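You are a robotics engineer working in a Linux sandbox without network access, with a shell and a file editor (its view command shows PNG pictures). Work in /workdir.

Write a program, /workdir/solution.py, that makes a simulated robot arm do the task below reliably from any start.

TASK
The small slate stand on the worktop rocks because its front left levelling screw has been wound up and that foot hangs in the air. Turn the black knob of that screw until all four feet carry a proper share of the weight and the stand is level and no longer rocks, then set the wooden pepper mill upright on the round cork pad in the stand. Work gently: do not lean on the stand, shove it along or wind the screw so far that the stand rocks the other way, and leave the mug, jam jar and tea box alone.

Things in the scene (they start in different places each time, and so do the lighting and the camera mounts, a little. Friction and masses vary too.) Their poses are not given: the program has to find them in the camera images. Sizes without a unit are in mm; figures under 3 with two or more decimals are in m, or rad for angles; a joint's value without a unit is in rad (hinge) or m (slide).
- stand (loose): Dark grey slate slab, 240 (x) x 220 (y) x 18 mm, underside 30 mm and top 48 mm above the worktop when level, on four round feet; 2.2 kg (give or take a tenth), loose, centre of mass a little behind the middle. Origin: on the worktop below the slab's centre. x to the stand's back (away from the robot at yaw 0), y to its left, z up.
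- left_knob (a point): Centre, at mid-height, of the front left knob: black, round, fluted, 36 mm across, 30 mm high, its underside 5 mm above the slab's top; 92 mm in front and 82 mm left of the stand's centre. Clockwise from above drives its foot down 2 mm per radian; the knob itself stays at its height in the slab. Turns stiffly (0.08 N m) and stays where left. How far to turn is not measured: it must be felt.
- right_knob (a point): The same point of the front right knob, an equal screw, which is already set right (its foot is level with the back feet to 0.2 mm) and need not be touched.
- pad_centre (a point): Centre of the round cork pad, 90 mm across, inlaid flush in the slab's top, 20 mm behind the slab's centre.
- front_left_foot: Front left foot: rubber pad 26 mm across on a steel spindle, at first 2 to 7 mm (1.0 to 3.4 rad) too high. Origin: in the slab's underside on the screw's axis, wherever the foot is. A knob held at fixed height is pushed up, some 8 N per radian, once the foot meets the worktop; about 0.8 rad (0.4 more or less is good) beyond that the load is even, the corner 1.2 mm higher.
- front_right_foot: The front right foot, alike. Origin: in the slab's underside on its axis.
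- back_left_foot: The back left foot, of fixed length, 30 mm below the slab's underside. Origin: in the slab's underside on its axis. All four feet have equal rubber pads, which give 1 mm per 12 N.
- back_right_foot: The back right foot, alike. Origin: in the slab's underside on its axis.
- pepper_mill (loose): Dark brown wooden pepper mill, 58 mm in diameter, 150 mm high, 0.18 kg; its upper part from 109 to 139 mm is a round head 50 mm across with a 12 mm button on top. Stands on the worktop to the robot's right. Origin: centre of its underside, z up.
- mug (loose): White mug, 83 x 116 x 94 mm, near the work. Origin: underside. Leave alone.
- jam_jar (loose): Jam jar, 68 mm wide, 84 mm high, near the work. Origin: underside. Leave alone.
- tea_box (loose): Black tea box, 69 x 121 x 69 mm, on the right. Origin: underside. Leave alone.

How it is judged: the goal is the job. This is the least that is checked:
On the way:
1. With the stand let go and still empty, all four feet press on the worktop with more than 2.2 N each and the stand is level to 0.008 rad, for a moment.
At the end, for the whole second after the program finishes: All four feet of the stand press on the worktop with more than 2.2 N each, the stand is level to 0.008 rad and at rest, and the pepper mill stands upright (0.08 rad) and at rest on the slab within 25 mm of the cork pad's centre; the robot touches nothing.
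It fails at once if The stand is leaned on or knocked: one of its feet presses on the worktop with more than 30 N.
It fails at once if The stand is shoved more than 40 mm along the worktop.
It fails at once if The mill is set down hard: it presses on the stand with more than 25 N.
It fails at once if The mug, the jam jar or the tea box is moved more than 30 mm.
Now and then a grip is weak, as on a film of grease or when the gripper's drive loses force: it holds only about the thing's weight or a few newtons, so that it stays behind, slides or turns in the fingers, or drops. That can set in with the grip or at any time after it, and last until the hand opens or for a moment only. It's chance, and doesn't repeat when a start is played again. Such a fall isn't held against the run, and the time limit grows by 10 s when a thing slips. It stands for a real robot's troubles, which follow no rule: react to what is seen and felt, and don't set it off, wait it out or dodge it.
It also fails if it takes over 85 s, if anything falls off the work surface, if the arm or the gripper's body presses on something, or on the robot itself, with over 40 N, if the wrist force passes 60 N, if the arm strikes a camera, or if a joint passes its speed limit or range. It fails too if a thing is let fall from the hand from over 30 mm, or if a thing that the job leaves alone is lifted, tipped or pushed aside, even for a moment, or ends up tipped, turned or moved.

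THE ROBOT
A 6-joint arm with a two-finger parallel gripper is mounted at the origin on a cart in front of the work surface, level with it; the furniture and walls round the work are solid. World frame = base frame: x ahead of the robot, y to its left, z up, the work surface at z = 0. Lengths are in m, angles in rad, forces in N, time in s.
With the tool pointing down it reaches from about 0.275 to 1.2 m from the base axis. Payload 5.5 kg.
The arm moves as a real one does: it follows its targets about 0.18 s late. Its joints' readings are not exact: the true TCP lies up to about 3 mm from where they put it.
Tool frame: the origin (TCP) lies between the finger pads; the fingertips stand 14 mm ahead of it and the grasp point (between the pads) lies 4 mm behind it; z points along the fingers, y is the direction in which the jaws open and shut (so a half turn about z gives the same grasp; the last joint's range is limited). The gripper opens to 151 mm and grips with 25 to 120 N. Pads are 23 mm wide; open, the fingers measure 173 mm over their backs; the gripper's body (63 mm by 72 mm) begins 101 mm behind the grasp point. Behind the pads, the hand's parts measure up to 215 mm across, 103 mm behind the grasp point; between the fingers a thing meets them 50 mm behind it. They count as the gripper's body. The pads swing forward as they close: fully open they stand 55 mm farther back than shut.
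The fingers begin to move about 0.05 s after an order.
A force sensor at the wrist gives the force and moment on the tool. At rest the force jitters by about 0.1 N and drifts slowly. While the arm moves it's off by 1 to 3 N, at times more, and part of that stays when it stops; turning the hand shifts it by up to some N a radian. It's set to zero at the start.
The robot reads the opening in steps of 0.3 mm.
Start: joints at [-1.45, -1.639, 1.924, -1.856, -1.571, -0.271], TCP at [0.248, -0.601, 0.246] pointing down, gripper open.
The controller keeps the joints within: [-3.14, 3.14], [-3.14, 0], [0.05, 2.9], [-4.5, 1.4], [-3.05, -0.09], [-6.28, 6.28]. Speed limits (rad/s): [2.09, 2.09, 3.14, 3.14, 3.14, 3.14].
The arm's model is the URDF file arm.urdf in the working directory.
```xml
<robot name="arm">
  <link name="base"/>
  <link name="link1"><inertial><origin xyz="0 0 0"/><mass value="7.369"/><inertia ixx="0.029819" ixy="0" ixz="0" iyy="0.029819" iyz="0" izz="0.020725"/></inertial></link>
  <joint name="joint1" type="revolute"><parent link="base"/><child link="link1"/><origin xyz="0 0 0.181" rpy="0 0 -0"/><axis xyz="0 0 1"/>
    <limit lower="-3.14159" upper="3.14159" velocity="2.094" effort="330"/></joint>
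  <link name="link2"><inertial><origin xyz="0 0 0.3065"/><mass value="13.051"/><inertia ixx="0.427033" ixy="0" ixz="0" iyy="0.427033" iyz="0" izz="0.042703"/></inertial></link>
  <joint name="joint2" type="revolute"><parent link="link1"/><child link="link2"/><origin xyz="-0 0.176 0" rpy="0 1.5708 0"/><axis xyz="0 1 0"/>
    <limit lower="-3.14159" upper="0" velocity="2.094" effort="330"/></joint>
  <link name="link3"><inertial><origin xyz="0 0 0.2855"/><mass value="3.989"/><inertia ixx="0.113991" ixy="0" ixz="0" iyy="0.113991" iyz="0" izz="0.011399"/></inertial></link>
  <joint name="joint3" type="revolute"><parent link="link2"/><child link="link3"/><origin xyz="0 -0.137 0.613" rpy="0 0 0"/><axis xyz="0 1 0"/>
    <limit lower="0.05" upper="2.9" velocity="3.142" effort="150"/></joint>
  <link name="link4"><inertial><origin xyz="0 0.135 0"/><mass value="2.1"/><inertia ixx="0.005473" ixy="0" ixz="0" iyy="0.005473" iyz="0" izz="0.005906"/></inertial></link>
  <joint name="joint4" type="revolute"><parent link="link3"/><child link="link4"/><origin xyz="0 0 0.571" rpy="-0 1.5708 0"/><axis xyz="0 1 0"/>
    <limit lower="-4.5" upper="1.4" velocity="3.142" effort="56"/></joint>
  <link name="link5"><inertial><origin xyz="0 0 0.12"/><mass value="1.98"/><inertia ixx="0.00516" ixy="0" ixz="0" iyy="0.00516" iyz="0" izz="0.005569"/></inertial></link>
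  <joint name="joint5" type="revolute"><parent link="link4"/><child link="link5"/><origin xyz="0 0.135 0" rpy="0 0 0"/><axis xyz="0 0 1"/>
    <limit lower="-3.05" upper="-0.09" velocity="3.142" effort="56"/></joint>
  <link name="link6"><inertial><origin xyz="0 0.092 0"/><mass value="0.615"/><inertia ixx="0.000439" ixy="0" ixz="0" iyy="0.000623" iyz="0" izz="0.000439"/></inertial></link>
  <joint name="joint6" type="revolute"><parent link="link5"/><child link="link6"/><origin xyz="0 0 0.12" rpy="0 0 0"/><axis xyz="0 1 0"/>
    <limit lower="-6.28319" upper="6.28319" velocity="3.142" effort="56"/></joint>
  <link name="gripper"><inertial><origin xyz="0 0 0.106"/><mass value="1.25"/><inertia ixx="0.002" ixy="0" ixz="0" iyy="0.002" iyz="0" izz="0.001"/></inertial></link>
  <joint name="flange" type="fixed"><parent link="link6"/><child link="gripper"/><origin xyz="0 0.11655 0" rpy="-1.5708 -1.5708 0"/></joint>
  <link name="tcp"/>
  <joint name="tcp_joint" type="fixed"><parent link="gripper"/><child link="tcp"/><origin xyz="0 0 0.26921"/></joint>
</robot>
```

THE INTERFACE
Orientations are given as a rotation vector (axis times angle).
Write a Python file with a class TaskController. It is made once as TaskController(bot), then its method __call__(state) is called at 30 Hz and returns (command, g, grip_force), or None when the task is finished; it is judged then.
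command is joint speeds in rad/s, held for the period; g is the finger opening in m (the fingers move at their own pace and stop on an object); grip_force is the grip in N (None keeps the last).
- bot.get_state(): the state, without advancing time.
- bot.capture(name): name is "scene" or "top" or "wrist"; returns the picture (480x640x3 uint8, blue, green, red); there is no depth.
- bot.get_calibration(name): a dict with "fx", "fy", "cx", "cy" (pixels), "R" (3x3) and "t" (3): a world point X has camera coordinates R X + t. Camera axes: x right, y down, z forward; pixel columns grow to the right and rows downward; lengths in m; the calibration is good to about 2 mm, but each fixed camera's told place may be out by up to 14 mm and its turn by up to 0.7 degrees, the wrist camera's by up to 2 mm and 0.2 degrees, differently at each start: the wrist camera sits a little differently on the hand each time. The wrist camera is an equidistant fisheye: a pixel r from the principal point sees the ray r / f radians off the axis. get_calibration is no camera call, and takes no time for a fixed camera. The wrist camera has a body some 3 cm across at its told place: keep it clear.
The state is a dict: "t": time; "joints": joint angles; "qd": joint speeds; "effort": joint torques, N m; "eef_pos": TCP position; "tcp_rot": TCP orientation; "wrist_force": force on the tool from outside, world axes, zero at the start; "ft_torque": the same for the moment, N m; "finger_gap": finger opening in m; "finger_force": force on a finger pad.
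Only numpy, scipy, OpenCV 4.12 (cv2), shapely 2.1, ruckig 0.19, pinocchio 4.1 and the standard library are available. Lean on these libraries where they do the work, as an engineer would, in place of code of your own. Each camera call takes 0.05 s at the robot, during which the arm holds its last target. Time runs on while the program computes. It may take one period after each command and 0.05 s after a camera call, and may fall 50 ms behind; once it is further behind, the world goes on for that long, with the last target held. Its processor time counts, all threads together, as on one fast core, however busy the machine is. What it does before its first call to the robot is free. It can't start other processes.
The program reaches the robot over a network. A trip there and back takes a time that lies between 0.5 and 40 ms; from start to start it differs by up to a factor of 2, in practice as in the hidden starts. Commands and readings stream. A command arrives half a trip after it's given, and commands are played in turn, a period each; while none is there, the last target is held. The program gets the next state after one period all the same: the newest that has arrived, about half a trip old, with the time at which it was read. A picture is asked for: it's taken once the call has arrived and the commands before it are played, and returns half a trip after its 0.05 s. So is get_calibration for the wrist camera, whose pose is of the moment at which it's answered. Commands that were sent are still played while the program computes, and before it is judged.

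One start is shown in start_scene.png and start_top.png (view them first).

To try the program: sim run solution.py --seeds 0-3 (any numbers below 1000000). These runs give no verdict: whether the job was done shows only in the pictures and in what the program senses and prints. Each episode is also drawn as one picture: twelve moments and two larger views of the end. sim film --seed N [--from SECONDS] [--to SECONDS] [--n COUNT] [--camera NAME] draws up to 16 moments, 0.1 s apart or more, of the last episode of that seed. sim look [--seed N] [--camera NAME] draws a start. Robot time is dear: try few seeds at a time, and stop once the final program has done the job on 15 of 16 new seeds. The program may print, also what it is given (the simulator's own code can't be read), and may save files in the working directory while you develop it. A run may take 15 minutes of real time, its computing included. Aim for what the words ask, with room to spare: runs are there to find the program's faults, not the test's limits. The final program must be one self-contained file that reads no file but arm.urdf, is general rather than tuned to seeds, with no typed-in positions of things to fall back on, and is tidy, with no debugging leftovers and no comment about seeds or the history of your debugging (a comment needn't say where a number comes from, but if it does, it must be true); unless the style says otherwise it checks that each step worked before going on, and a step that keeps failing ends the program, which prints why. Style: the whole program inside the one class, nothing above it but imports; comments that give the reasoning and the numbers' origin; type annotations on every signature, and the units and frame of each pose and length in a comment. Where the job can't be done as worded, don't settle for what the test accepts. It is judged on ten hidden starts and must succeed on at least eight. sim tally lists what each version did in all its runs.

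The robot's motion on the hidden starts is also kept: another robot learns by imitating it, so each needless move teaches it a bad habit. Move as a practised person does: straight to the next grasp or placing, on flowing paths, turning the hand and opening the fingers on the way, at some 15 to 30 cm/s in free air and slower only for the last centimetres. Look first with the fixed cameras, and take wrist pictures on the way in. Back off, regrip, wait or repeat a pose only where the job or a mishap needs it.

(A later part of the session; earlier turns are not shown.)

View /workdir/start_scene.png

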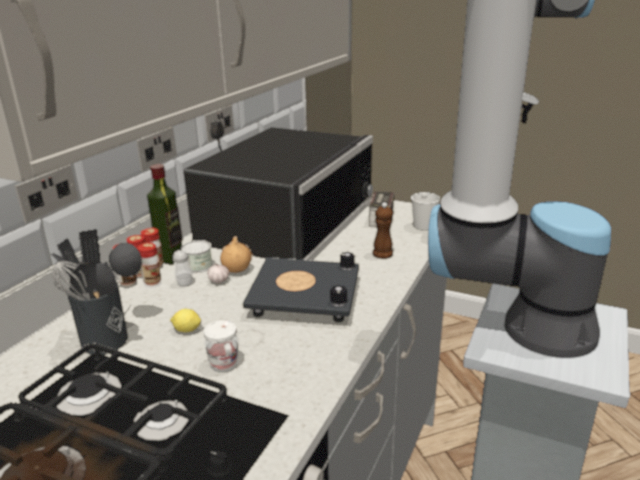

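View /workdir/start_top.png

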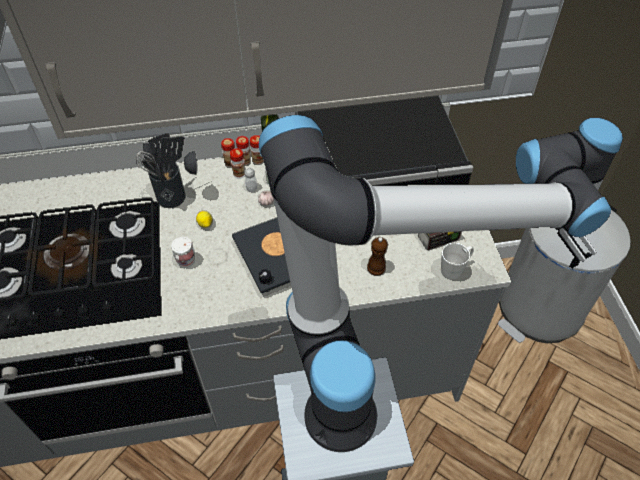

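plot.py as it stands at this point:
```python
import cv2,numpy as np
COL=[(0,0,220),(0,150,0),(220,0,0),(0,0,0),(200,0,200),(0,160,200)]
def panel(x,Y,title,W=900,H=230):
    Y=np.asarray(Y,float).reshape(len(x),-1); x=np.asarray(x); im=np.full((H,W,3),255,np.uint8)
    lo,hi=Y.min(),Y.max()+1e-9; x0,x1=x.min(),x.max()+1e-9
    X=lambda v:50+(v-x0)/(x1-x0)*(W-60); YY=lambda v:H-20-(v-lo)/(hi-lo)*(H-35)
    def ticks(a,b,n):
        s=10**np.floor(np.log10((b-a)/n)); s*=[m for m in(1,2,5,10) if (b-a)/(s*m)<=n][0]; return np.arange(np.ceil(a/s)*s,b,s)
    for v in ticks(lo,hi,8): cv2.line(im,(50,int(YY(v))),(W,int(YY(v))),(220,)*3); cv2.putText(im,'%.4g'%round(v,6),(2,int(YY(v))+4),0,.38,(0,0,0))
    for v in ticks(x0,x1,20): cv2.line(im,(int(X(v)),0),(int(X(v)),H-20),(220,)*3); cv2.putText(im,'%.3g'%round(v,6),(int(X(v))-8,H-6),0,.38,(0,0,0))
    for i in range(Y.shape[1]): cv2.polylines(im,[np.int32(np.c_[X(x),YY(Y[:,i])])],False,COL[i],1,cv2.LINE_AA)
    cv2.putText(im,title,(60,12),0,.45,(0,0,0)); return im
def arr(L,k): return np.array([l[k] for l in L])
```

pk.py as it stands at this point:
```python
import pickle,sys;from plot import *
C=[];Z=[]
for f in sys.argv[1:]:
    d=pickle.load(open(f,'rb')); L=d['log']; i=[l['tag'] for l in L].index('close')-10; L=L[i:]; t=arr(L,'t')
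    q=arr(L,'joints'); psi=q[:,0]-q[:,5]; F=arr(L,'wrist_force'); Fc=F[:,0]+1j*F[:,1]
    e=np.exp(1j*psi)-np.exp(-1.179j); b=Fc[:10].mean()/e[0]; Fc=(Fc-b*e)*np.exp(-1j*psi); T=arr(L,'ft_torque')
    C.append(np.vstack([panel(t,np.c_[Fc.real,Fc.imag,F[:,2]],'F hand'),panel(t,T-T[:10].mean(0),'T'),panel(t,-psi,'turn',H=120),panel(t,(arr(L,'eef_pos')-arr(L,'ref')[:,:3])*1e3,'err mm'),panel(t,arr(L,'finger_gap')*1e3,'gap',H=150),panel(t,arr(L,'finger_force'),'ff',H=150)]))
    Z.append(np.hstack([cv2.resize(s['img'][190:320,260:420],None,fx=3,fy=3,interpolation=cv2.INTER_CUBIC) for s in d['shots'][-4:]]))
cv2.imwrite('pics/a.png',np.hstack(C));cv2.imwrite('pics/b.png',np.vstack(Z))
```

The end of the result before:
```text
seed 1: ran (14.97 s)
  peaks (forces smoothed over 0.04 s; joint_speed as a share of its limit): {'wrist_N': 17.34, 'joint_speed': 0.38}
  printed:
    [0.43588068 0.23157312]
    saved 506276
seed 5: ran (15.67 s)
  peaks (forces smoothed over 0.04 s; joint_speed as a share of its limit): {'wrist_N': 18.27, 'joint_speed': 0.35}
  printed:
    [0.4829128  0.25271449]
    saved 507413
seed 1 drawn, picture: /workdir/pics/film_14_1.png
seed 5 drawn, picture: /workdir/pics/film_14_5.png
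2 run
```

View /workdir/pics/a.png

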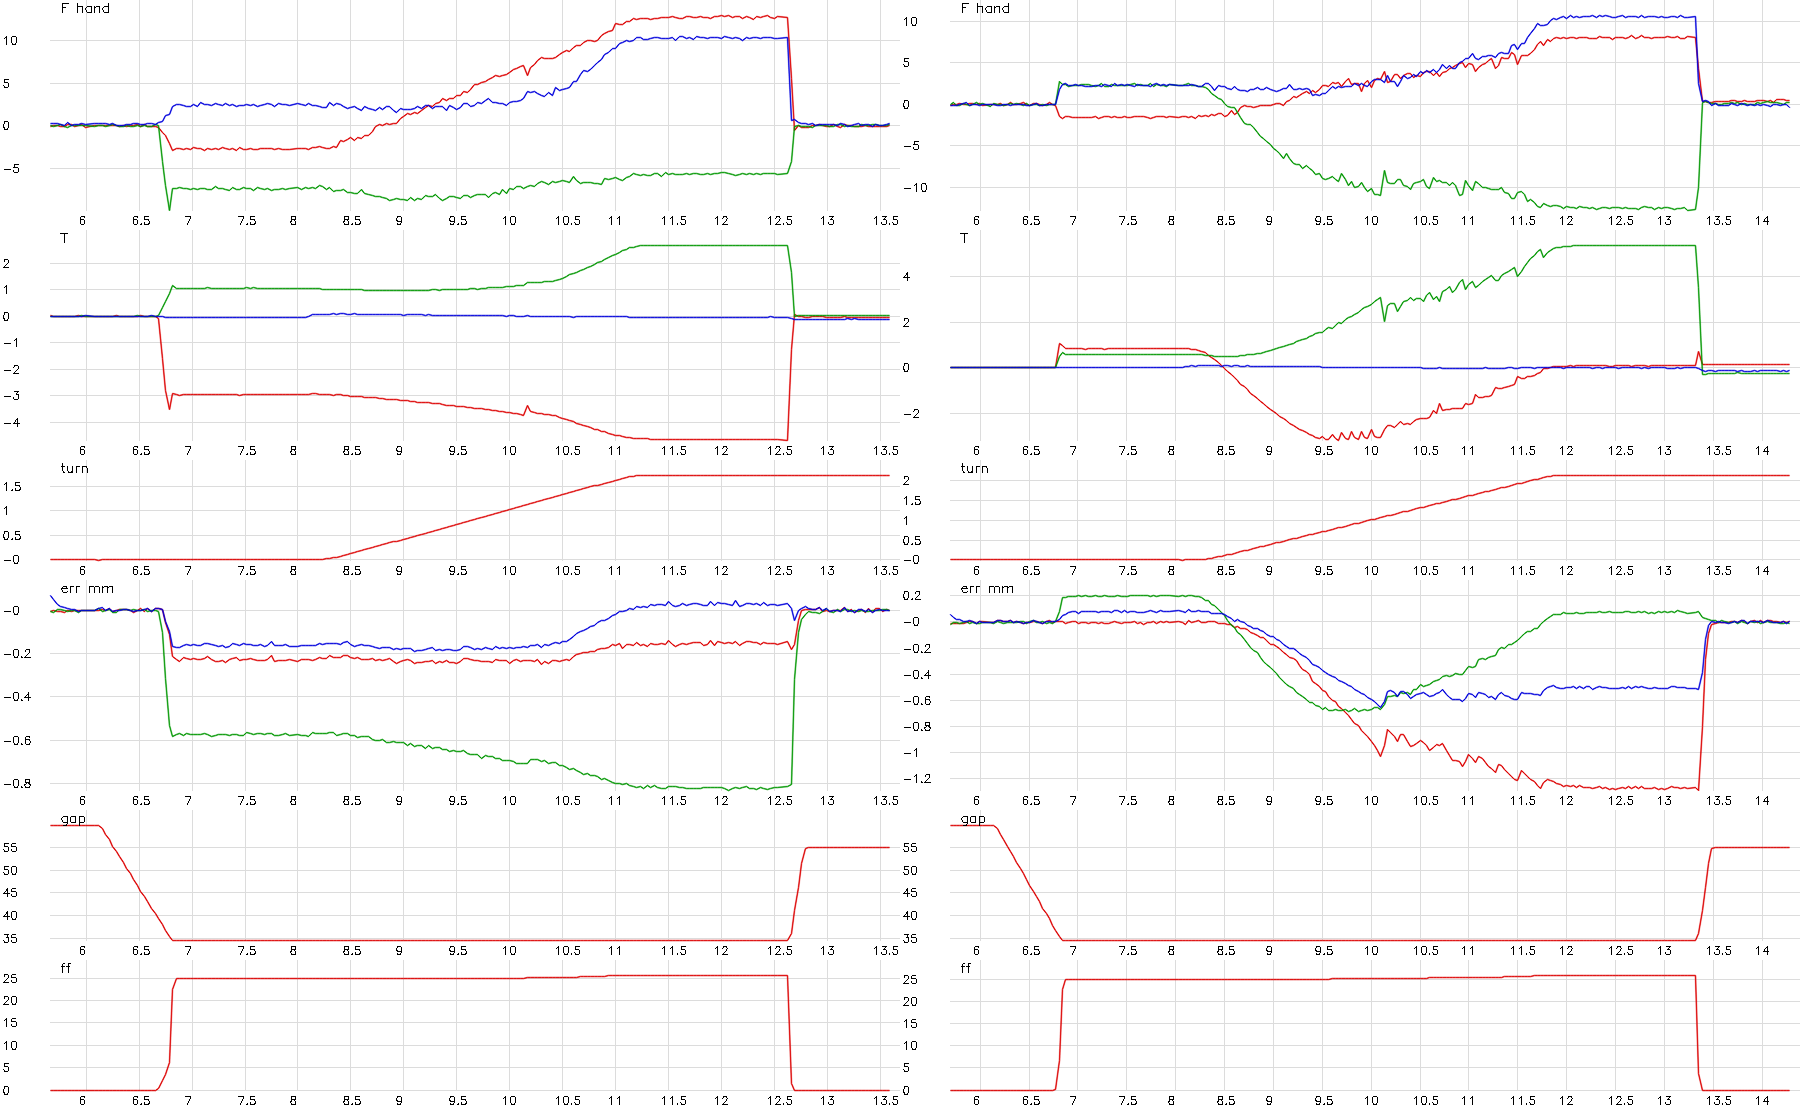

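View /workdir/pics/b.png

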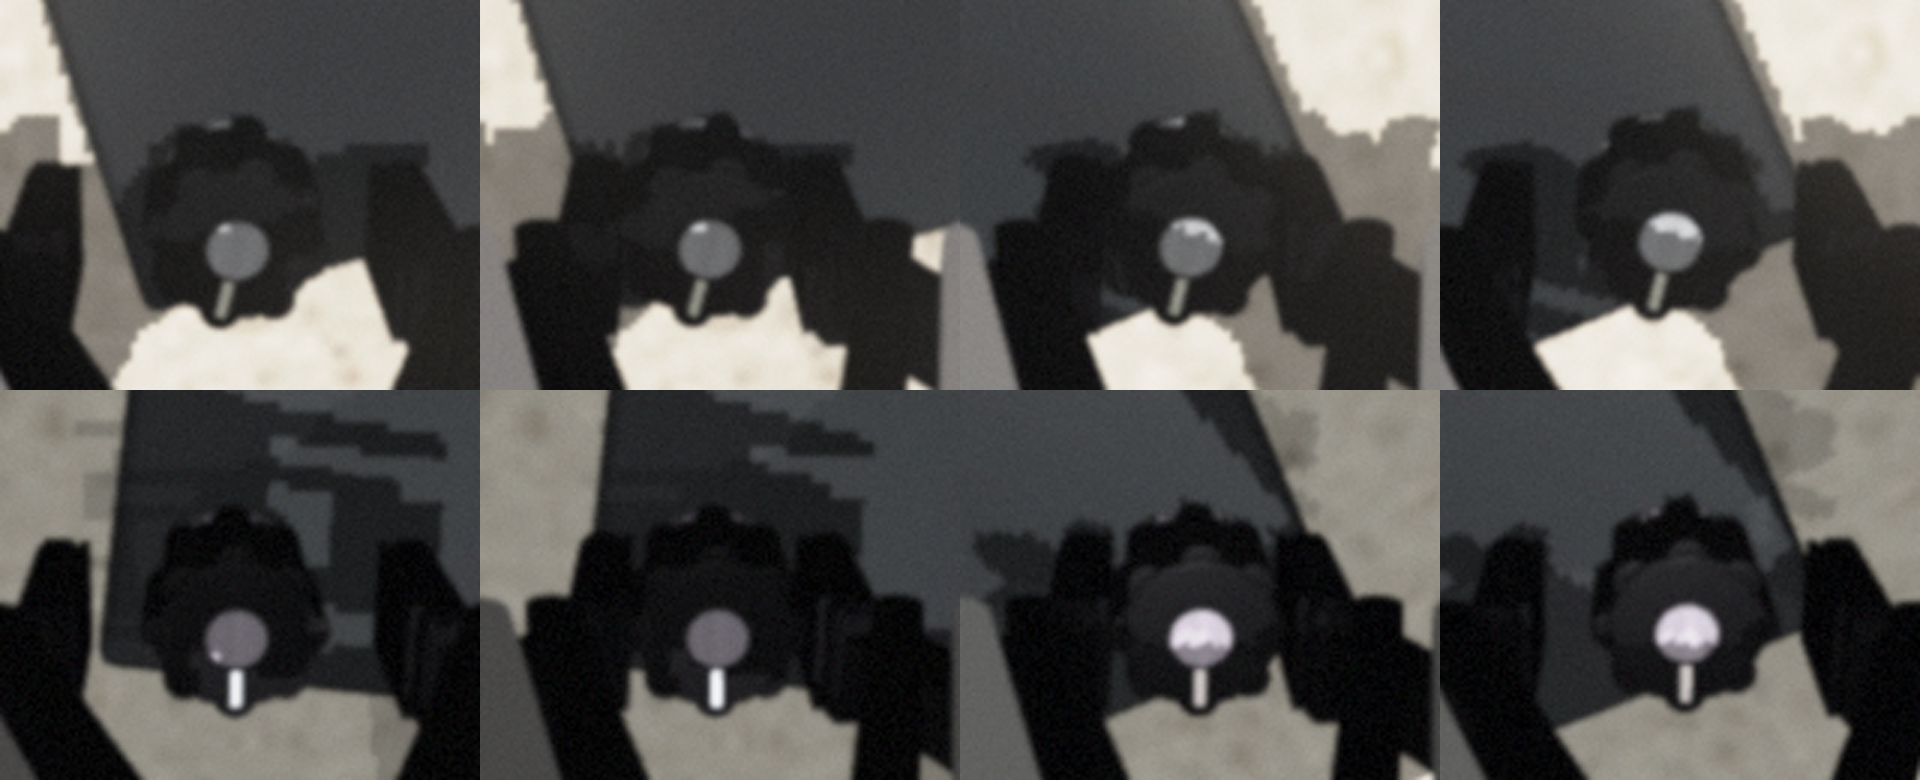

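```bash
cd /workdir; rm data/k*.pkl; (cat core.py; cat <<'E'
class TaskController(Core):
    PREFIX='k'
    def psi(s,q): return q[0]-q[5]
    def load(s):
        st=s.st; e=np.exp(1j*s.psi(st['joints']))-np.exp(1j*s.psi0); T=complex(*st['ft_torque'][:2])-s.b*e
        f=T*1j/.386; return np.array([f.real,f.imag,st['wrist_force'][2]-s.fz])
    def follow(s,cz):
        free=s.st['eef_pos']+s.load()*[6e-5,6e-5,cz]; s.goal[:3]+=.3*(free-s.goal[:3]); return free
    def run(s):
        s.psi0=s.goal[3]
        pad,yaw,knob,mill,sc=s.coarse(s.shot('scene'),s.cals['scene'])
        s.gap=.06; s.force=25
        t=s.go([*knob,.16,s.psi0]); yield from s.until(t-.7)
        red,lg,c=s.look(); knob=s.find_disc(lg,c,knob,.083,.0065,.045,0)[0]
        s.go([*knob,.16,s.psi0]); yield from s.until(t-.1)
        t=s.go([*knob,.071,s.psi0+.9],v=.12); yield from s.wait(.35)
        red,lg,c=s.look(); k1=s.find_disc(lg,c,knob,.083,.0065,.01,0)[0]; p1=s.psi(s.shots[-1]['q'])
        yield from s.until(t)
        red,lg,c=s.look(); k2=s.find_disc(lg,c,knob,.083,.0065,.01,0)[0]; p2=s.psi(s.shots[-1]['q'])
        d=(complex(*k2)-complex(*k1))/(np.exp(1j*p2)-np.exp(1j*p1)); k=complex(*k2)-d*np.exp(1j*p2); print(knob,k1,k2,p1,p2,d,k)
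        t=s.go([k.real,k.imag,.071,s.psi0+.9]); s.gap=.046; yield from s.until(t+.5)
        s.b=np.mean([complex(*l['ft_torque'][:2]) for l in s.log[-6:]])/(np.exp(1j*s.goal[3])-np.exp(1j*s.psi0)); s.fz=np.mean([l['wrist_force'][2] for l in s.log[-6:]])
        s.tag='close'
        for g in np.linspace(.046,.03,20): s.gap=g; s.follow(2e-4); yield
        s.gap=0
        for i in range(50): s.follow(2e-4); yield
        z0=s.st['eef_pos'][2]; s.tag='turn'
        for i in range(200):
            s.goal[3]-=min(i/8,1)*.7*s.DT; h=s.follow(6e-5)[2]-z0; yield
            if h>.0036: break
        s.tag='hold'
        for i in range(30): s.follow(6e-5); yield
        s.tag='back'
        for i in range(200):
            s.goal[3]+=min(i/8,1)*.7*s.DT; h=s.follow(6e-5)[2]-z0; yield
            if h<.0014: break
        for i in range(30): s.follow(6e-5); yield
        s.look();s.tag='open'; s.gap=.055; yield from s.wait(.5); s.look()
E
) > probe3.py; sim run probe3.py --seeds 1,5
cat > pk.py <<'E'
import pickle,sys;from plot import *
C=[];Z=[]
for f in sys.argv[1:]:
    d=pickle.load(open(f,'rb')); L=d['log']; i=[l['tag'] for l in L].index('close')-6; L=L[i:]; t=arr(L,'t')
    q=arr(L,'joints'); psi=q[:,0]-q[:,5]; F=arr(L,'wrist_force'); Fc=F[:,0]+1j*F[:,1]
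    e=np.exp(1j*psi)-np.exp(-1.179j); b=Fc[:6].mean()/e[0]; Fc=(Fc-b*e); T=arr(L,'ft_torque'); Tc=T[:,0]+1j*T[:,1]; Tc=(Tc-Tc[:6].mean()/e[0]*e)*1j/.386
    P=arr(L,'eef_pos');P=(P-P[5])*1e3; fz=F[:,2]-F[:6,2].mean()
    C.append(np.vstack([panel(t,np.c_[Fc.real,Fc.imag,fz,Tc.real,Tc.imag],'F'),panel(t,T[:,2],'Tz',H=150),panel(t,P,'pos mm'),panel(psi[0]-psi,np.c_[P[:,2]+fz/16,P[:,2]],'free h',H=400),panel(t,np.c_[arr(L,'finger_gap')*1e3,arr(L,'finger_force')],'gap',H=150)]))
cv2.imwrite('pics/a.png',np.hstack(C))
E
python pk.py data/k*.pkl
```

View /workdir/pics/a.png

```text
seed 1: stopped at 4.89 s: the force at the wrist passed 60 N (4.89 s)
  peaks (forces smoothed over 0.04 s; joint_speed as a share of its limit): {'wrist_N': 61.88, 'joint_speed': 0.38}
seed 5: ran (18.98 s)
  peaks (forces smoothed over 0.04 s; joint_speed as a share of its limit): {'wrist_N': 12.75, 'joint_speed': 0.38}
  printed:
    [0.50399261 0.23087555] [0.50428364 0.2331278 ] [0.50089274 0.22475478] -1.1297278235583461 -0.31123555302496625 (-0.010717481868495205-0.003739272965909694j) (0.5122404098128428+0.22503233920981455j)
    saved 507413
seed 1 drawn, picture: /workdir/pics/film_16_1.png
seed 5 drawn, picture: /workdir/pics/film_16_5.png
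2 run
```

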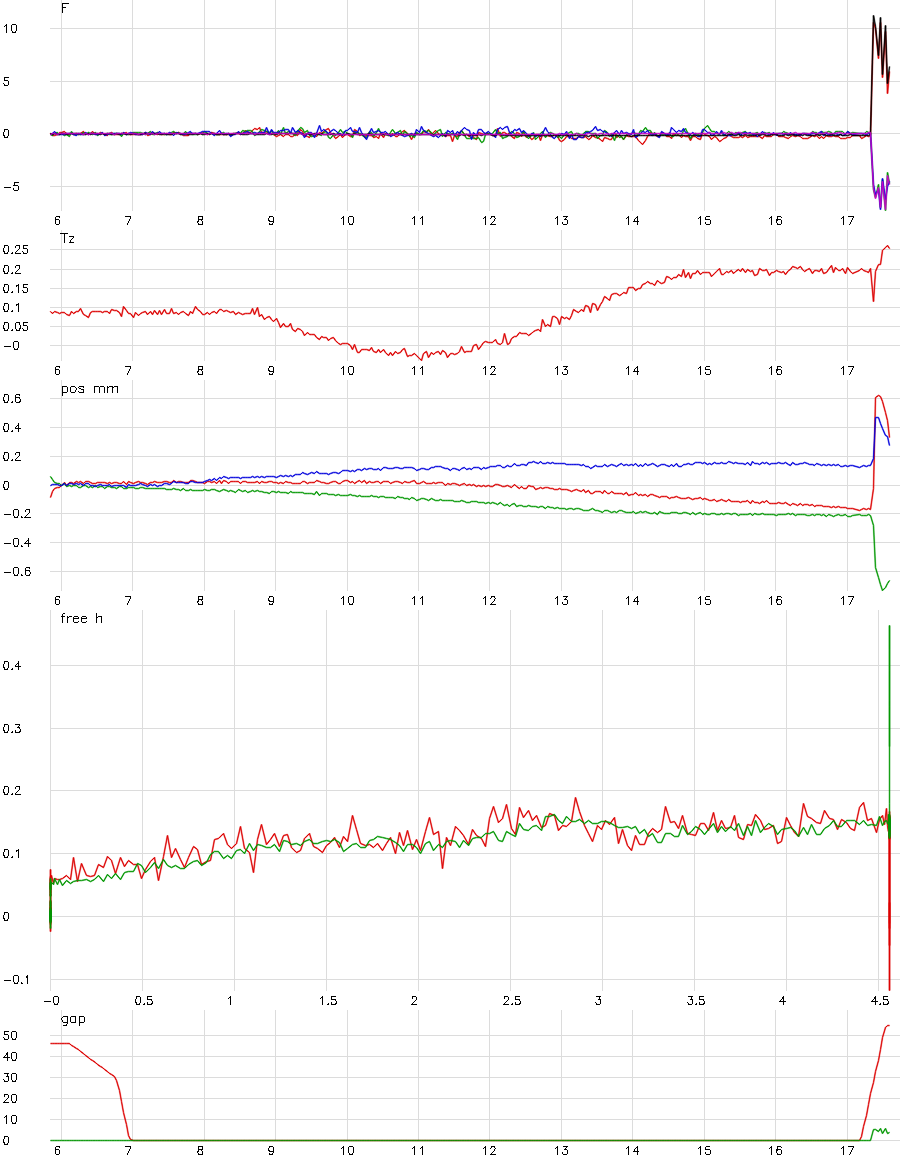

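```bash
cd /workdir; python -c "
import pickle,cv2,numpy as np
d=pickle.load(open('data/k507413.pkl','rb')); cv2.imwrite('pics/a.png',np.hstack([s['img'] for s in d['shots'][1:4]]))"
```

View /workdir/pics/a.png

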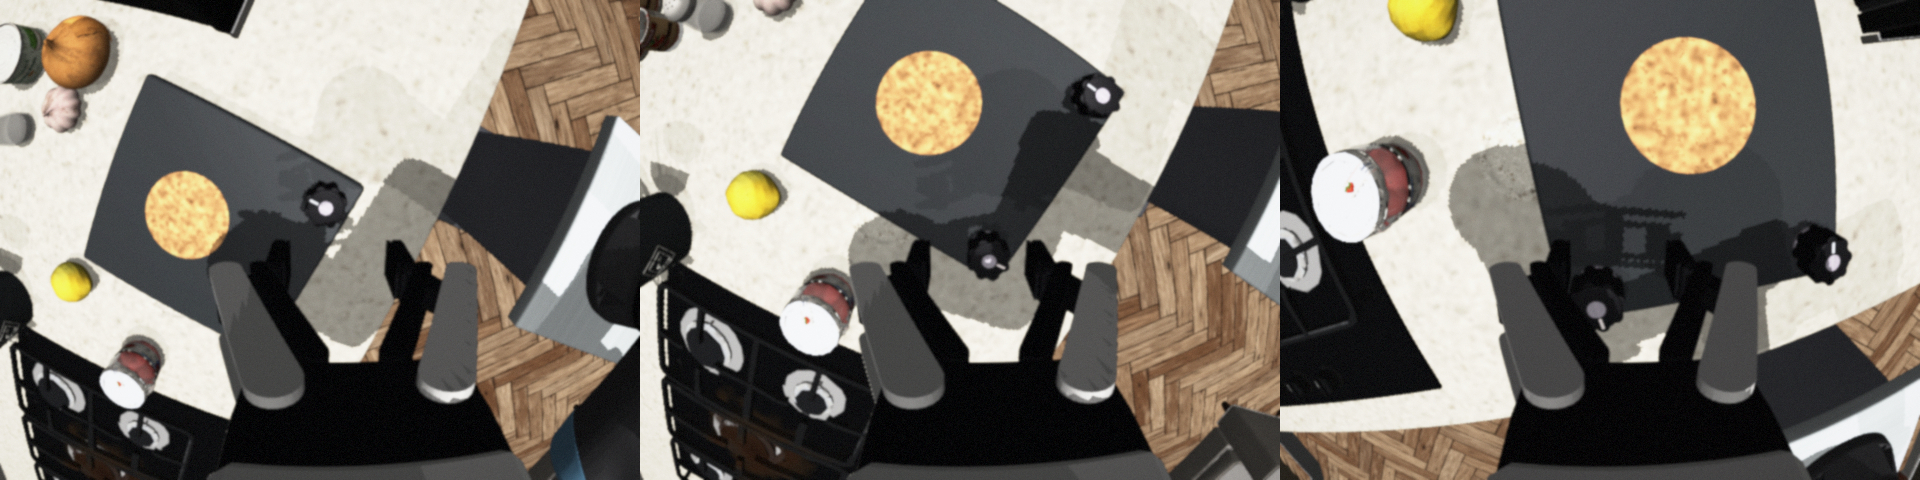

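```bash
cd /workdir; cat > solution.py <<'E'
from collections import deque
from collections.abc import Callable, Generator
from typing import Any

import cv2
import numpy as np
import pinocchio as pin
import ruckig


class TaskController:
    """Levels the slate stand by feel, then stands the pepper mill on its cork pad."""

    DT = 1 / 30

    SLAB_TOP = 0.048
    PAD_RADIUS = 0.045
    KNOB_TOP = 0.083
    KNOB_OFFSETS = (-0.112 + 0.082j, -0.112 - 0.082j)
    CAP_RADIUS = 0.0065
    BUTTON_HEIGHT = 0.145
    BUTTON_RADIUS = 0.0065
    EVEN_RISE = 0.0012
    RISE_PER_RAD = 0.0015

    KNOB_GRIP_Z = 0.071
    MILL_GRIP_Z = 0.116
    WRIST_LEVER = 0.386

    class Failure(Exception):
        """A step that could not be done; the message says why."""

    class View:
        def __init__(self, image: np.ndarray, lens: dict[str, Any], pose: pin.SE3, hand_yaw: float | None) -> None:
            _, green, red = cv2.split(cv2.GaussianBlur(image.astype(np.float32), (0, 0), 0.8))
            self.redness = (red - green) / (red + green + 30)
            self.light = np.log(green + 10)
            self.lens, self.pose, self.hand_yaw = lens, pose, hand_yaw

        def pixels(self, xy: np.ndarray, z: np.ndarray | float) -> np.ndarray:
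            world = np.stack(np.broadcast_arrays(xy.real, xy.imag, z), -1)
            x, y, depth = np.moveaxis((world - self.pose.translation) @ self.pose.rotation, -1, 0)
            off_axis = np.hypot(x, y) + 1e-9
            scale = 1 / depth if self.hand_yaw is None else np.arctan2(off_axis, depth) / off_axis
            return np.stack([self.lens["cx"] + self.lens["fx"] * scale * x,
                             self.lens["cy"] + self.lens["fy"] * scale * y], -1)

        def sample(self, channel: np.ndarray, xy: np.ndarray, z: np.ndarray | float) -> np.ndarray:
            return cv2.remap(channel, self.pixels(xy, z).astype(np.float32), None, cv2.INTER_LINEAR,
                             borderMode=cv2.BORDER_REPLICATE)

    def __init__(self, bot: Any) -> None:
        self.bot = bot
        self.model = pin.buildModelFromUrdf("arm.urdf")
        self.data = self.model.createData()
        self.tcp = self.model.getFrameId("tcp")
        self.lenses = {name: bot.get_calibration(name) for name in ("scene", "top", "wrist")}
        self.state = bot.get_state()
        self.recent = deque([self.state], maxlen=5)
        self.joints = np.array(self.state["joints"])
        hand = self.forward(self.joints)
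        self.camera_mount = hand.inverse() * self.told_pose("wrist")
        self.start_yaw = self.yaw_of(self.joints)
        self.goal = np.array([*hand.translation, self.start_yaw, 0.0])
        self.strokes = []
        self.clock = 0.0
        self.opening = self.state["finger_gap"]
        self.grip_force = 25.0
        self.camera_error = 0j
        self.script = self.job()

    def __call__(self, state: dict[str, Any]) -> tuple[np.ndarray, float, float] | None:
        self.state = state
        self.recent.append(state)
        try:
            next(self.script)
        except StopIteration:
            return None
        except self.Failure as failure:
            print(f"Giving up: {failure}")
            return None
        self.clock += self.DT
        speeds = (self.inverse(self.reference(), self.joints) - self.joints) / self.DT
        speeds /= max(1.0, np.max(np.abs(speeds) / (0.8 * self.model.velocityLimit)))
        self.joints = self.joints + speeds * self.DT
        return speeds, self.opening, self.grip_force

    # ---- the job

    def job(self) -> Generator:
        mill = self.survey()
        yield from self.reach_knob()
        yield from self.level_stand()
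        yield from self.move_mill(mill)

    def survey(self) -> complex:
        for name in ("scene", "top"):
            view = self.View(self.bot.capture(name), self.lenses[name], self.told_pose(name), None)
            stand, mill = self.spot_stand(view), self.spot_mill(view)
            if stand is not None and mill is not None:
                self.pad, self.stand_yaw = stand
                return mill
        raise self.Failure("neither fixed camera shows both the stand and the pepper mill")

    def reach_knob(self) -> Generator:
        self.opening = 0.06
        arrival = self.move(xy=self.knob(0), z=0.16, yaw=-0.8)
        yield from self.until(arrival - 0.7)
        yield from self.look_for("the stand", self.fix_stand)
        self.move(xy=self.knob(0))
        yield from self.until(arrival - 0.35)
        self.move(z=0.115, speed=0.1)
        yield from self.until(arrival + 0.1)
        first, view = yield from self.look_for("the left knob", lambda view: self.find_cap(view, self.knob(0), 0.012))
        self.move(xy=first, z=self.KNOB_GRIP_Z, speed=0.06)
        yield from self.until(self.move(yaw=0.1))
        second, later = yield from self.look_for("the left knob", lambda view: self.find_cap(view, first, 0.008))
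        turns = np.exp(1j * np.array([view.hand_yaw, later.hand_yaw]))
        error = (second - first) / (turns[1] - turns[0])
        if abs(error) < 0.006:
            self.camera_error = error
        self.pointer = self.find_pointer(later, second)
        self.move(xy=second - self.camera_error * turns[1])

    def level_stand(self) -> Generator:
        self.foot_down = False
        for _ in range(4):
            gripped = yield from self.grip_knob()
            if gripped and self.foot_down:
                gripped = yield from self.unwind()
            if gripped and (yield from self.wind()):
                return
            self.opening = 0.055
            yield from self.wait(0.3)
            yield from self.until(self.move(z=self.KNOB_GRIP_Z, yaw=max(self.goal[3], -1.5)))
            cap, view = yield from self.look_for("the left knob", lambda view: self.find_cap(view, self.under_hand(), 0.01))
            self.pointer = self.find_pointer(view, cap)
            self.move(xy=self.corrected(cap, view))
        raise self.Failure("the knob kept slipping, or its foot was never felt to meet the worktop")

    def grip_knob(self) -> Generator:
        for self.opening in np.linspace(self.opening, 0.043, 20):
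            yield
        self.tare()
        while self.opening > 0.031:
            self.opening -= 0.025 * self.DT
            self.comply(4000)
            yield
        self.opening = 0.0
        heights = deque(maxlen=5)
        for _ in range(90):
            heights.append(self.comply(4000))
            yield
            if len(heights) == heights.maxlen and np.all(np.abs(self.load(self.mean_state())) < 0.5):
                self.rest_height = np.mean(heights)
                self.grip_yaw = self.goal[3]
                return self.holds(0.036)
        return False

    def wind(self) -> Generator:
        start = checked = self.goal[3]
        rises = deque([0.0], maxlen=3)
        touch_yaw, speed, calm = None, 0.0, 0
        while calm < 4:
            rises.append(self.comply(16000) - self.rest_height)
            yaw = self.yaw_of(self.state["joints"])
            rise = np.mean(rises)
            self.foot_down |= bool(rise > 0.00015)
            if touch_yaw is None and rise > self.EVEN_RISE / 3:
                touch_yaw = yaw + rise / self.RISE_PER_RAD
            left = (self.EVEN_RISE - rise) / self.RISE_PER_RAD
            wanted = np.clip(3.0 * (left - (yaw - self.goal[3])), 0.0, 0.8)
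            speed = min(wanted, speed + 3.0 * self.DT)
            self.goal[3] -= speed * self.DT
            calm = calm + 1 if left < 0.06 else 0
            if not self.holds(0.036) or start - yaw > 4.6 or (touch_yaw is not None and touch_yaw - yaw > 1.15):
                return False
            if checked - yaw > 1.0:
                checked = yaw
                if self.knob_slipped():
                    return False
            yield
        return left > -0.25 and not self.knob_slipped()

    def unwind(self) -> Generator:
        heights = deque(maxlen=15)
        for step in range(110):
            heights.append(self.comply(16000))
            self.goal[3] += min(0.1 * step, 0.6) * self.DT
            yield
            if step > 22 and heights[0] - heights[-1] < 0.0001:
                self.foot_down = False
                return (yield from self.settle())
        return False

    def knob_slipped(self) -> bool:
        view = self.look()
        cap = self.find_cap(view, self.under_hand(), 0.008)
        if cap is None:
            return False
        turned = self.find_pointer(view, cap) / self.pointer
        self.slip = np.angle(turned * np.exp(1j * (self.grip_yaw - view.hand_yaw)))
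        return abs(self.slip) > 0.12

    def move_mill(self, mill: complex) -> Generator:
        self.opening = 0.06
        yield from self.wait(0.15)
        self.move(z=0.19)
        yield from self.wait(0.35)
        self.opening = 0.085
        arrival = self.move(xy=mill, yaw=np.clip(self.goal[3], -np.pi - 0.35, -np.pi + 0.35))
        yield from self.until(arrival - 0.7)
        button, view = yield from self.look_for("the mill", lambda view: self.find_button(view, mill, 0.0, 0.07))
        self.move(xy=self.corrected(button, view))
        yield from self.until(arrival - 0.05)
        button, view = yield from self.look_for("the mill", lambda view: self.find_button(view, button, 0.0, 0.012))
        yield from self.until(self.move(xy=self.corrected(button, view), z=self.MILL_GRIP_Z, speed=0.12))
        self.grip_force = 40.0
        for self.opening in np.linspace(self.opening, 0.045, 14):
            yield
        self.tare()
        self.opening = 0.0
        yield from self.wait(0.2)
        self.look()
        self.move(z=self.MILL_GRIP_Z + 0.1, speed=0.2)
        yield from self.wait(0.55)
        arrival = self.move(xy=self.pad, speed=0.25)
        yield from self.until(arrival - 0.4)
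        self.look()
        end = self.move(z=self.MILL_GRIP_Z + self.SLAB_TOP + 0.004, speed=0.1)
        yield from self.until(end - 0.1)
        for _ in range(100):
            self.goal[2] -= 0.005 * self.DT
            yield
            if self.load(self.state)[2] > 1.0:
                break
        for _ in range(4):
            self.goal[2] = self.state["eef_pos"][2] + self.load(self.state)[2] / 20000
            yield
        self.opening = 0.085
        yield from self.wait(0.3)
        yield from self.until(self.move(z=self.goal[2] + 0.07, speed=0.15))
        self.look()

    # ---- touch

    def mean_state(self) -> dict[str, Any]:
        return {key: np.mean([state[key] for state in self.recent], axis=0)
                for key in ("joints", "wrist_force", "ft_torque")}

    def turned(self, state: dict[str, Any]) -> complex:
        return np.exp(1j * self.yaw_of(state["joints"])) - np.exp(1j * self.start_yaw)

    def tare(self) -> None:
        state = self.mean_state()
        moment, turned = complex(*state["ft_torque"][:2]), self.turned(state)
        if abs(turned) > 0.8:
            self.moment_offset = moment / turned
        self.moment_zero = moment - self.moment_offset * turned
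        self.force_zero = state["wrist_force"][2]

    def load(self, state: dict[str, Any]) -> np.ndarray:
        moment = complex(*state["ft_torque"][:2]) - self.moment_zero - self.moment_offset * self.turned(state)
        sideways = 1j * moment / self.WRIST_LEVER
        return np.array([sideways.real, sideways.imag, state["wrist_force"][2] - self.force_zero])

    def comply(self, stiffness: float) -> float:
        free = self.state["eef_pos"] + self.load(self.state) / [16000, 16000, stiffness]
        self.goal[:3] += 0.3 * (free - self.goal[:3])
        return free[2]

    def holds(self, width: float) -> bool:
        return abs(self.state["finger_gap"] - width) < 0.006 and self.state["finger_force"] > 10

    # ---- sight

    @staticmethod
    def ring(radius: float, count: int) -> np.ndarray:
        return radius * np.exp(2j * np.pi * np.arange(count) / count)

    @staticmethod
    def grid(low: complex, high: complex, step: float) -> np.ndarray:
        return np.add.outer(np.arange(low.real, high.real, step), 1j * np.arange(low.imag, high.imag, step)).reshape(-1, 1)

    def told_pose(self, name: str) -> pin.SE3:
        return pin.SE3(np.array(self.lenses[name]["R"]), np.array(self.lenses[name]["t"])).inverse()

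    def look(self) -> View:
        image = self.bot.capture("wrist")
        states = [*self.recent, self.bot.get_state()]
        times = [state["t"] for state in states]
        joints = np.array([np.interp(times[-1] - 0.05, times, angles)
                           for angles in np.transpose([state["joints"] for state in states])])
        return self.View(image, self.lenses["wrist"], self.forward(joints) * self.camera_mount, self.yaw_of(joints))

    def look_for(self, name: str, finder: Callable[[View], Any]) -> Generator:
        for _ in range(4):
            view = self.look()
            found = finder(view)
            if found is not None:
                return found, view
            yield from self.wait(0.3)
        raise self.Failure(f"the wrist camera cannot find {name}")

    def corrected(self, xy: complex, view: View) -> complex:
        return xy - self.camera_error * np.exp(1j * view.hand_yaw)

    def knob(self, side: int) -> complex:
        return self.pad + self.KNOB_OFFSETS[side] * np.exp(1j * self.stand_yaw)

    def under_hand(self) -> complex:
        return complex(*self.state["eef_pos"][:2])

    def spot_stand(self, view: View) -> tuple[complex, float] | None:
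        spots = self.grid(0.3 - 0.3j, 0.85 + 0.55j, 0.008)
        inside, outside = spots + self.ring(0.032, 8), spots + self.ring(0.062, 8)
        red, light = (view.sample(channel, inside, self.SLAB_TOP).min(1) - view.sample(channel, outside, self.SLAB_TOP).max(1)
                      for channel in (view.redness, view.light))
        score = np.minimum(red / 0.1, light / 0.4)
        if score.max() < 0.25:
            return None
        pad = spots[score > 0.7 * score.max()].mean()
        slate = np.median(view.sample(view.light, pad + self.ring(0.065, 12)[None], self.SLAB_TOP))
        yaws = np.arange(-0.8, 0.8, 0.02)
        knobs = pad + np.outer(np.exp(1j * yaws), self.KNOB_OFFSETS)
        darker = slate - view.sample(view.light, knobs, self.SLAB_TOP + 0.012).max(1)
        self.dbg = (score.max(), darker.max())
        return (pad, yaws[darker > 0.6 * darker.max()].mean()) if darker.max() > 0.08 else None

    def spot_mill(self, view: View) -> complex | None:
        spots = self.grid(0.28 - 0.65j, 0.7 + 0.05j, 0.006)
        sight = spots - complex(*view.pose.translation[:2])
        side = 0.042j * sight / np.abs(sight)
        heights = np.linspace(0.0, 0.125, 8)
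        flanks = np.maximum(*(view.sample(view.redness, spots + sign * side, heights).mean(1) for sign in (1, -1)))
        ends = view.sample(view.redness, spots, np.array([-0.04, 0.165])).mean(1)
        score = np.minimum(view.sample(view.redness, spots, heights), 0.15).mean(1) - flanks - ends / 4
        self.dbg2 = score.max()
        return spots[score > 0.9 * score.max()].mean() if score.max() > 0.04 else None

    def find_disc(self, view: View, channel: np.ndarray, near: complex, z: float, radius: float,
                  reach: float, contrast: float) -> complex | None:
        spots = self.grid(near - reach * (1 + 1j), near + reach * (1 + 1j), radius / 3)
        inside = view.sample(channel, spots + self.ring(0.55 * radius, 6), z).min(1)
        outside = np.sort(view.sample(channel, spots + self.ring(1.6 * radius, 8), z), axis=1)[:, -2]
        score = inside - outside
        if score.max() < contrast:
            return None
        centre = spots[score.argmax(), 0]
        spokes, radii = self.ring(1.0, 32), np.linspace(0.5, 1.5, 31) * radius
        design = np.column_stack([spokes.real, spokes.imag, np.ones(len(spokes))])
        for _ in range(2):
            profile = view.sample(channel, centre + np.outer(spokes, radii), z)
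            drop = np.maximum(profile[:, :-2] - profile[:, 2:], 0) ** 3 + 1e-12
            edge = drop @ radii[1:-1] / drop.sum(1)
            weights = np.ones(len(spokes))
            for _ in range(4):
                fit = np.linalg.lstsq(design * weights[:, None], edge * weights, rcond=None)[0]
                misses = (edge - design @ fit) / radius
                weights = 1 / (1 + (misses / 0.04) ** 2)
            centre += complex(*fit[:2])
        return centre if np.median(np.abs(misses)) < 0.08 else None

    def find_cap(self, view: View, near: complex, reach: float) -> complex | None:
        return self.find_disc(view, view.light, near, self.KNOB_TOP, self.CAP_RADIUS, reach, 0.4)

    def find_button(self, view: View, near: complex, base: float, reach: float) -> complex | None:
        return self.find_disc(view, -view.redness, near, base + self.BUTTON_HEIGHT, self.BUTTON_RADIUS, reach, 0.045)

    def find_pointer(self, view: View, cap: complex) -> complex:
        spokes = self.ring(1.0, 180)
        light = view.sample(view.light, cap + np.outer(spokes, np.linspace(0.009, 0.014, 5)), self.KNOB_TOP).min(1)
        direction = np.maximum(light - (light.max() + np.median(light)) / 2, 0) @ spokes
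        return direction / abs(direction)

    def fix_stand(self, view: View) -> complex | None:
        pad = self.find_disc(view, view.redness, self.pad, self.SLAB_TOP, self.PAD_RADIUS, 0.07, 0.035)
        if pad is None:
            return None
        for offset in self.KNOB_OFFSETS:
            cap = self.find_cap(view, pad + offset * np.exp(1j * self.stand_yaw), 0.03)
            if cap is not None and abs(abs(cap - pad) - abs(offset)) < 0.005:
                self.pad, self.stand_yaw = pad, np.angle((cap - pad) / offset)
                return pad
        return None

    # ---- motion

    def forward(self, joints: np.ndarray) -> pin.SE3:
        pin.framesForwardKinematics(self.model, self.data, joints)
        return self.data.oMf[self.tcp].copy()

    def inverse(self, pose: np.ndarray, joints: np.ndarray) -> np.ndarray:
        rotation = pin.rpy.rpyToMatrix(np.pi, pose[4], pose[3])
        for _ in range(3):
            hand = self.forward(joints)
            error = np.concatenate([pose[:3] - hand.translation, pin.log3(rotation @ hand.rotation.T)])
            jacobian = pin.computeFrameJacobian(self.model, self.data, joints, self.tcp, pin.LOCAL_WORLD_ALIGNED)
            joints = joints + np.linalg.solve(jacobian, error)
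        return joints

    @staticmethod
    def yaw_of(joints: np.ndarray) -> float:
        return joints[0] - joints[5]

    def move(self, xy: complex | None = None, z: float | None = None, yaw: float | None = None,
             lean: float | None = None, speed: float = 0.28) -> float:
        wanted = [*((None, None) if xy is None else (xy.real, xy.imag)), z, yaw, lean]
        step = np.array([0.0 if new is None else new - old for new, old in zip(wanted, self.goal)])
        length, angle = max(np.linalg.norm(step[:3]), 1e-6), max(np.linalg.norm(step[3:]), 1e-6)
        request, profile = ruckig.InputParameter(1), ruckig.Trajectory(1)
        request.target_position = [1.0]
        request.max_velocity = [min(speed / length, 1.5 / angle)]
        request.max_acceleration = [min(0.7 / length, 4.0 / angle)]
        request.max_jerk = [min(4.0 / length, 25.0 / angle)]
        ruckig.Ruckig(1).calculate(request, profile)
        self.strokes.append((self.clock, profile, step))
        self.goal += step
        return self.clock + profile.duration

    def reference(self) -> np.ndarray:
        self.strokes = [stroke for stroke in self.strokes if self.clock < stroke[0] + stroke[1].duration]
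        return self.goal - sum(step * (1 - profile.at_time(self.clock - start)[0][0])
                               for start, profile, step in self.strokes)

    def until(self, moment: float) -> Generator:
        while self.clock < moment:
            yield

    def wait(self, seconds: float) -> Generator:
        yield from self.until(self.clock + seconds)
E
cat > harness.txt <<'E'

import pickle, time
Base=TaskController
class Spy:
    def __init__(s,bot,o): s.bot=bot; s.o=o
    def __getattr__(s,k): return getattr(s.bot,k)
    def capture(s,n):
        im=s.bot.capture(n); s.o.shots.append(dict(name=n,img=im,t=s.o.state['t'],tag=s.o.where())); return im
class Logged(Base):
    PREFIX='r'
    def __init__(s,bot):
        s.log=[]; s.shots=[]; Base.__init__(s,Spy(bot,s))
    def where(s):
        g=s.script; n=[]
        import inspect
        f=inspect.currentframe()
        while f:
            if f.f_code.co_flags&0x20: n.insert(0,f.f_code.co_name)
            f=f.f_back
        if not n:
            while g is not None: n.append(g.gi_code.co_name); g=g.gi_yieldfrom
        return '/'.join(x for x in n[1:] if x not in('until','wait'))
    def look(s):
        v=Base.look(s); s.shots[-1].update(pose=v.pose.homogeneous,yaw=v.hand_yaw); return v
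    def __call__(s,st):
        t=time.process_time(); r=Base.__call__(s,st)
        try: ld=s.load(st)
        except AttributeError: ld=np.zeros(3)
        s.log.append(dict(st,ref=s.reference(),tag=s.where(),g=s.opening,load=ld,cpu=time.process_time()-t,rest=getattr(s,'rest_height',0),slip=getattr(s,'slip',0)))
        k=int(abs(s.lenses['scene']['t'][0])*1e6)
        if r is None or (np.abs(st['wrist_force']).max()>22 and not getattr(s,'sv',0)):
            s.sv=1; print('id',k,'pad',np.round(getattr(s,'pad',0),3),'yaw',np.round(getattr(s,'stand_yaw',0),2),'camerr',np.round(s.camera_error*1e3,2))
            pickle.dump(dict(log=s.log,shots=s.shots,lenses=s.lenses,pad=getattr(s,'pad',0),stand_yaw=getattr(s,'stand_yaw',0),camerr=s.camera_error),open(f'/workdir/data/{s.PREFIX}{k}.pkl','wb'))
        return r
class TaskController(Logged): pass
E
cat > off.py <<'E'
import pickle,glob,numpy as np,cv2,pinocchio as pin,time
from solution import TaskController as TC
class Bot:
    def __init__(s,d): s.d=d
    def get_calibration(s,n): return s.d[n][1]
    def get_state(s): return s.d['state']
    def capture(s,n): return s.d[n][0]
D0=pickle.load(open('data/s1.pkl','rb'))
def make(): return TC(Bot(D0))
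if __name__=='__main__':
    for f in sorted(glob.glob('data/s*.pkl')):
        c=TC(Bot(pickle.load(open(f,'rb')))); t=time.time(); m=c.survey(); print(np.round([c.pad,m],3),round(c.stand_yaw,2),c.dbg,c.dbg2,round(time.time()-t,3))
    d=pickle.load(open('data/k507413.pkl','rb')); c=TC(Bot(pickle.load(open('data/s507413.pkl','rb')))); c.survey()
    for sh in d['shots'][1:3]:
        v=c.View(sh['img'],c.lenses['wrist'],c.forward(sh['q'])*c.camera_mount,c.yaw_of(sh['q'])); print(c.fix_stand(v),c.stand_yaw,c.knob(0), c.find_cap(v,c.knob(0),.012))
E
python off.py
```

```text
[0.565+0.197j 0.486-0.214j] 0.29 (np.float32(0.9783385), np.float32(0.89242387)) 0.1282349 0.033
[0.54 +0.184j 0.435-0.277j] 0.11 (np.float32(0.77229005), np.float32(0.2843275)) 0.09205172 0.024
[0.572+0.12j  0.478-0.156j] 0.19 (np.float32(0.8251828), np.float32(1.1335826)) 0.13827766 0.024
[0.564+0.156j 0.475-0.156j] -0.22 (np.float32(0.92177653), np.float32(0.74598)) 0.13801213 0.025
[0.549+0.181j 0.402-0.172j] -0.18 (np.float32(0.8675512), np.float32(0.42861366)) 0.08069478 0.024
[0.56 +0.12j  0.479-0.233j] -0.14 (np.float32(1.0657637), np.float32(0.93157244)) 0.14007846 0.025
[0.59 +0.119j 0.487-0.296j] -0.24 (np.float32(0.8021327), np.float32(0.34323835)) 0.09211472 0.025
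[0.575+0.161j 0.477-0.286j] 0.18 (np.float32(0.59629947), np.float32(0.3474698)) 0.09427751 0.026
[0.586+0.105j 0.497-0.265j] -0.05 (np.float32(0.7208073), np.float32(0.32928944)) 0.09616649 0.025
[0.596+0.152j 0.476-0.317j] -0.11 (np.float32(0.7833612), np.float32(1.2528989)) 0.12715189 0.026
(0.5803634520882612+0.15448896307198018j) -0.12599788676337204 (0.4795558140559241+0.24991338402564017j) None
(0.5812534793927808+0.15524431597306548j) -0.12264893016295421 (0.48012683501743414+0.25033060203673585j) (0.48072387797056626+0.24977700633332103j)
```

```bash
cd /workdir; rm data/k*.pkl; cat solution.py harness.txt > dev.py; cat >> dev.py <<'E'
class TaskController(Logged):
    PREFIX='k'
    def wind(s):
        for i in range(200):
            s.goal[3]-=min(i/8,1)*.7*s.DT; h=s.comply(16000)-s.rest_height; yield
            if h>.0036: break
        for i in range(20): s.comply(16000); yield
        print('slipped',s.knob_slipped(),s.slip)
        for i in range(200):
            s.goal[3]+=min(i/8,1)*.7*s.DT; h=s.comply(16000)-s.rest_height; yield
            if h<.0006: break
        for i in range(20): s.comply(16000); yield
        r=yield from Base.wind(s); print(r,s.slip)
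        return r
E
sim run dev.py --seeds 1,5
cat > pk.py <<'E'
import pickle,sys;from plot import *
C=[];Z=[]
for f in sys.argv[1:]:
    d=pickle.load(open(f,'rb')); L=[l for l in d['log'] if 'level' in l['tag']][18:]; t=arr(L,'t')
    q=arr(L,'joints'); psi=q[:,0]-q[:,5]; F=arr(L,'load'); T=arr(L,'ft_torque')
    P=arr(L,'eef_pos'); h=(P[:,2]-L[-1]['rest'])*1e3; P=(P-P[2])*1e3; fz=F[:,2]; W=1800//max(len(sys.argv)-1,2)
    C.append(np.vstack([panel(t,F,'F '+f,W),panel(t,T[:,2],'Tz',W,H=150),panel(t,P,'pos mm',W),panel(psi[0]-psi,np.c_[h+fz/16,h],'free h',W,H=400),panel(t,np.c_[arr(L,'finger_gap')*1e3,arr(L,'finger_force')],'gap',W,H=150)]))
cv2.imwrite('pics/a.png',np.hstack(C))
E
python pk.py data/k*.pkl
```

View /workdir/pics/a.png

```text
seed 1: ran (31.34 s)
  peaks (forces smoothed over 0.04 s; joint_speed as a share of its limit): {'wrist_N': 8.66, 'joint_speed': 0.45}
  printed:
    slipped False -0.0034793772668460497
    True -0.008245583696473333
    id 506276 pad (0.566+0.182j) yaw 0.27 camerr (0.51+1.16j)
seed 5: stopped at 24.98 s: the program stopped with an error, or used up its computing time (24.98 s)
  peaks (forces smoothed over 0.04 s; joint_speed as a share of its limit): {'wrist_N': 9.1, 'joint_speed': 0.47}
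  printed:
    Traceback (most recent call last):
      File "/workdir/dev.py", line 457, in __call__
        t=time.process_time(); r=Base.__call__(s,st)
                                 ~~~~~~~~~~~~~^^^^^^
      File "/workdir/dev.py", line 76, in __call__
        next(self.script)
        ~~~~^^^^^^^^^^^^^
      File "/workdir/dev.py", line 93, in job
        yield from self.level_stand()
      File "/workdir/dev.py", line 130, in level_stand
        gripped = yield from self.unwind()
                  ^^^^^^^^^^^^^^^^^^^^^^^^
      File "/workdir/dev.py", line 193, in unwind
        return (yield from self.settle())
                           ^^^^^^^^^^^
    AttributeError: 'TaskController' object has no attribute 'settle'
    slipped False -0.002499057084786349
    False -0.002499057084786349
seed 1 drawn, picture: /workdir/pics/film_18_1.png
seed 5 drawn, picture: /workdir/pics/film_18_5.png
2 run
```

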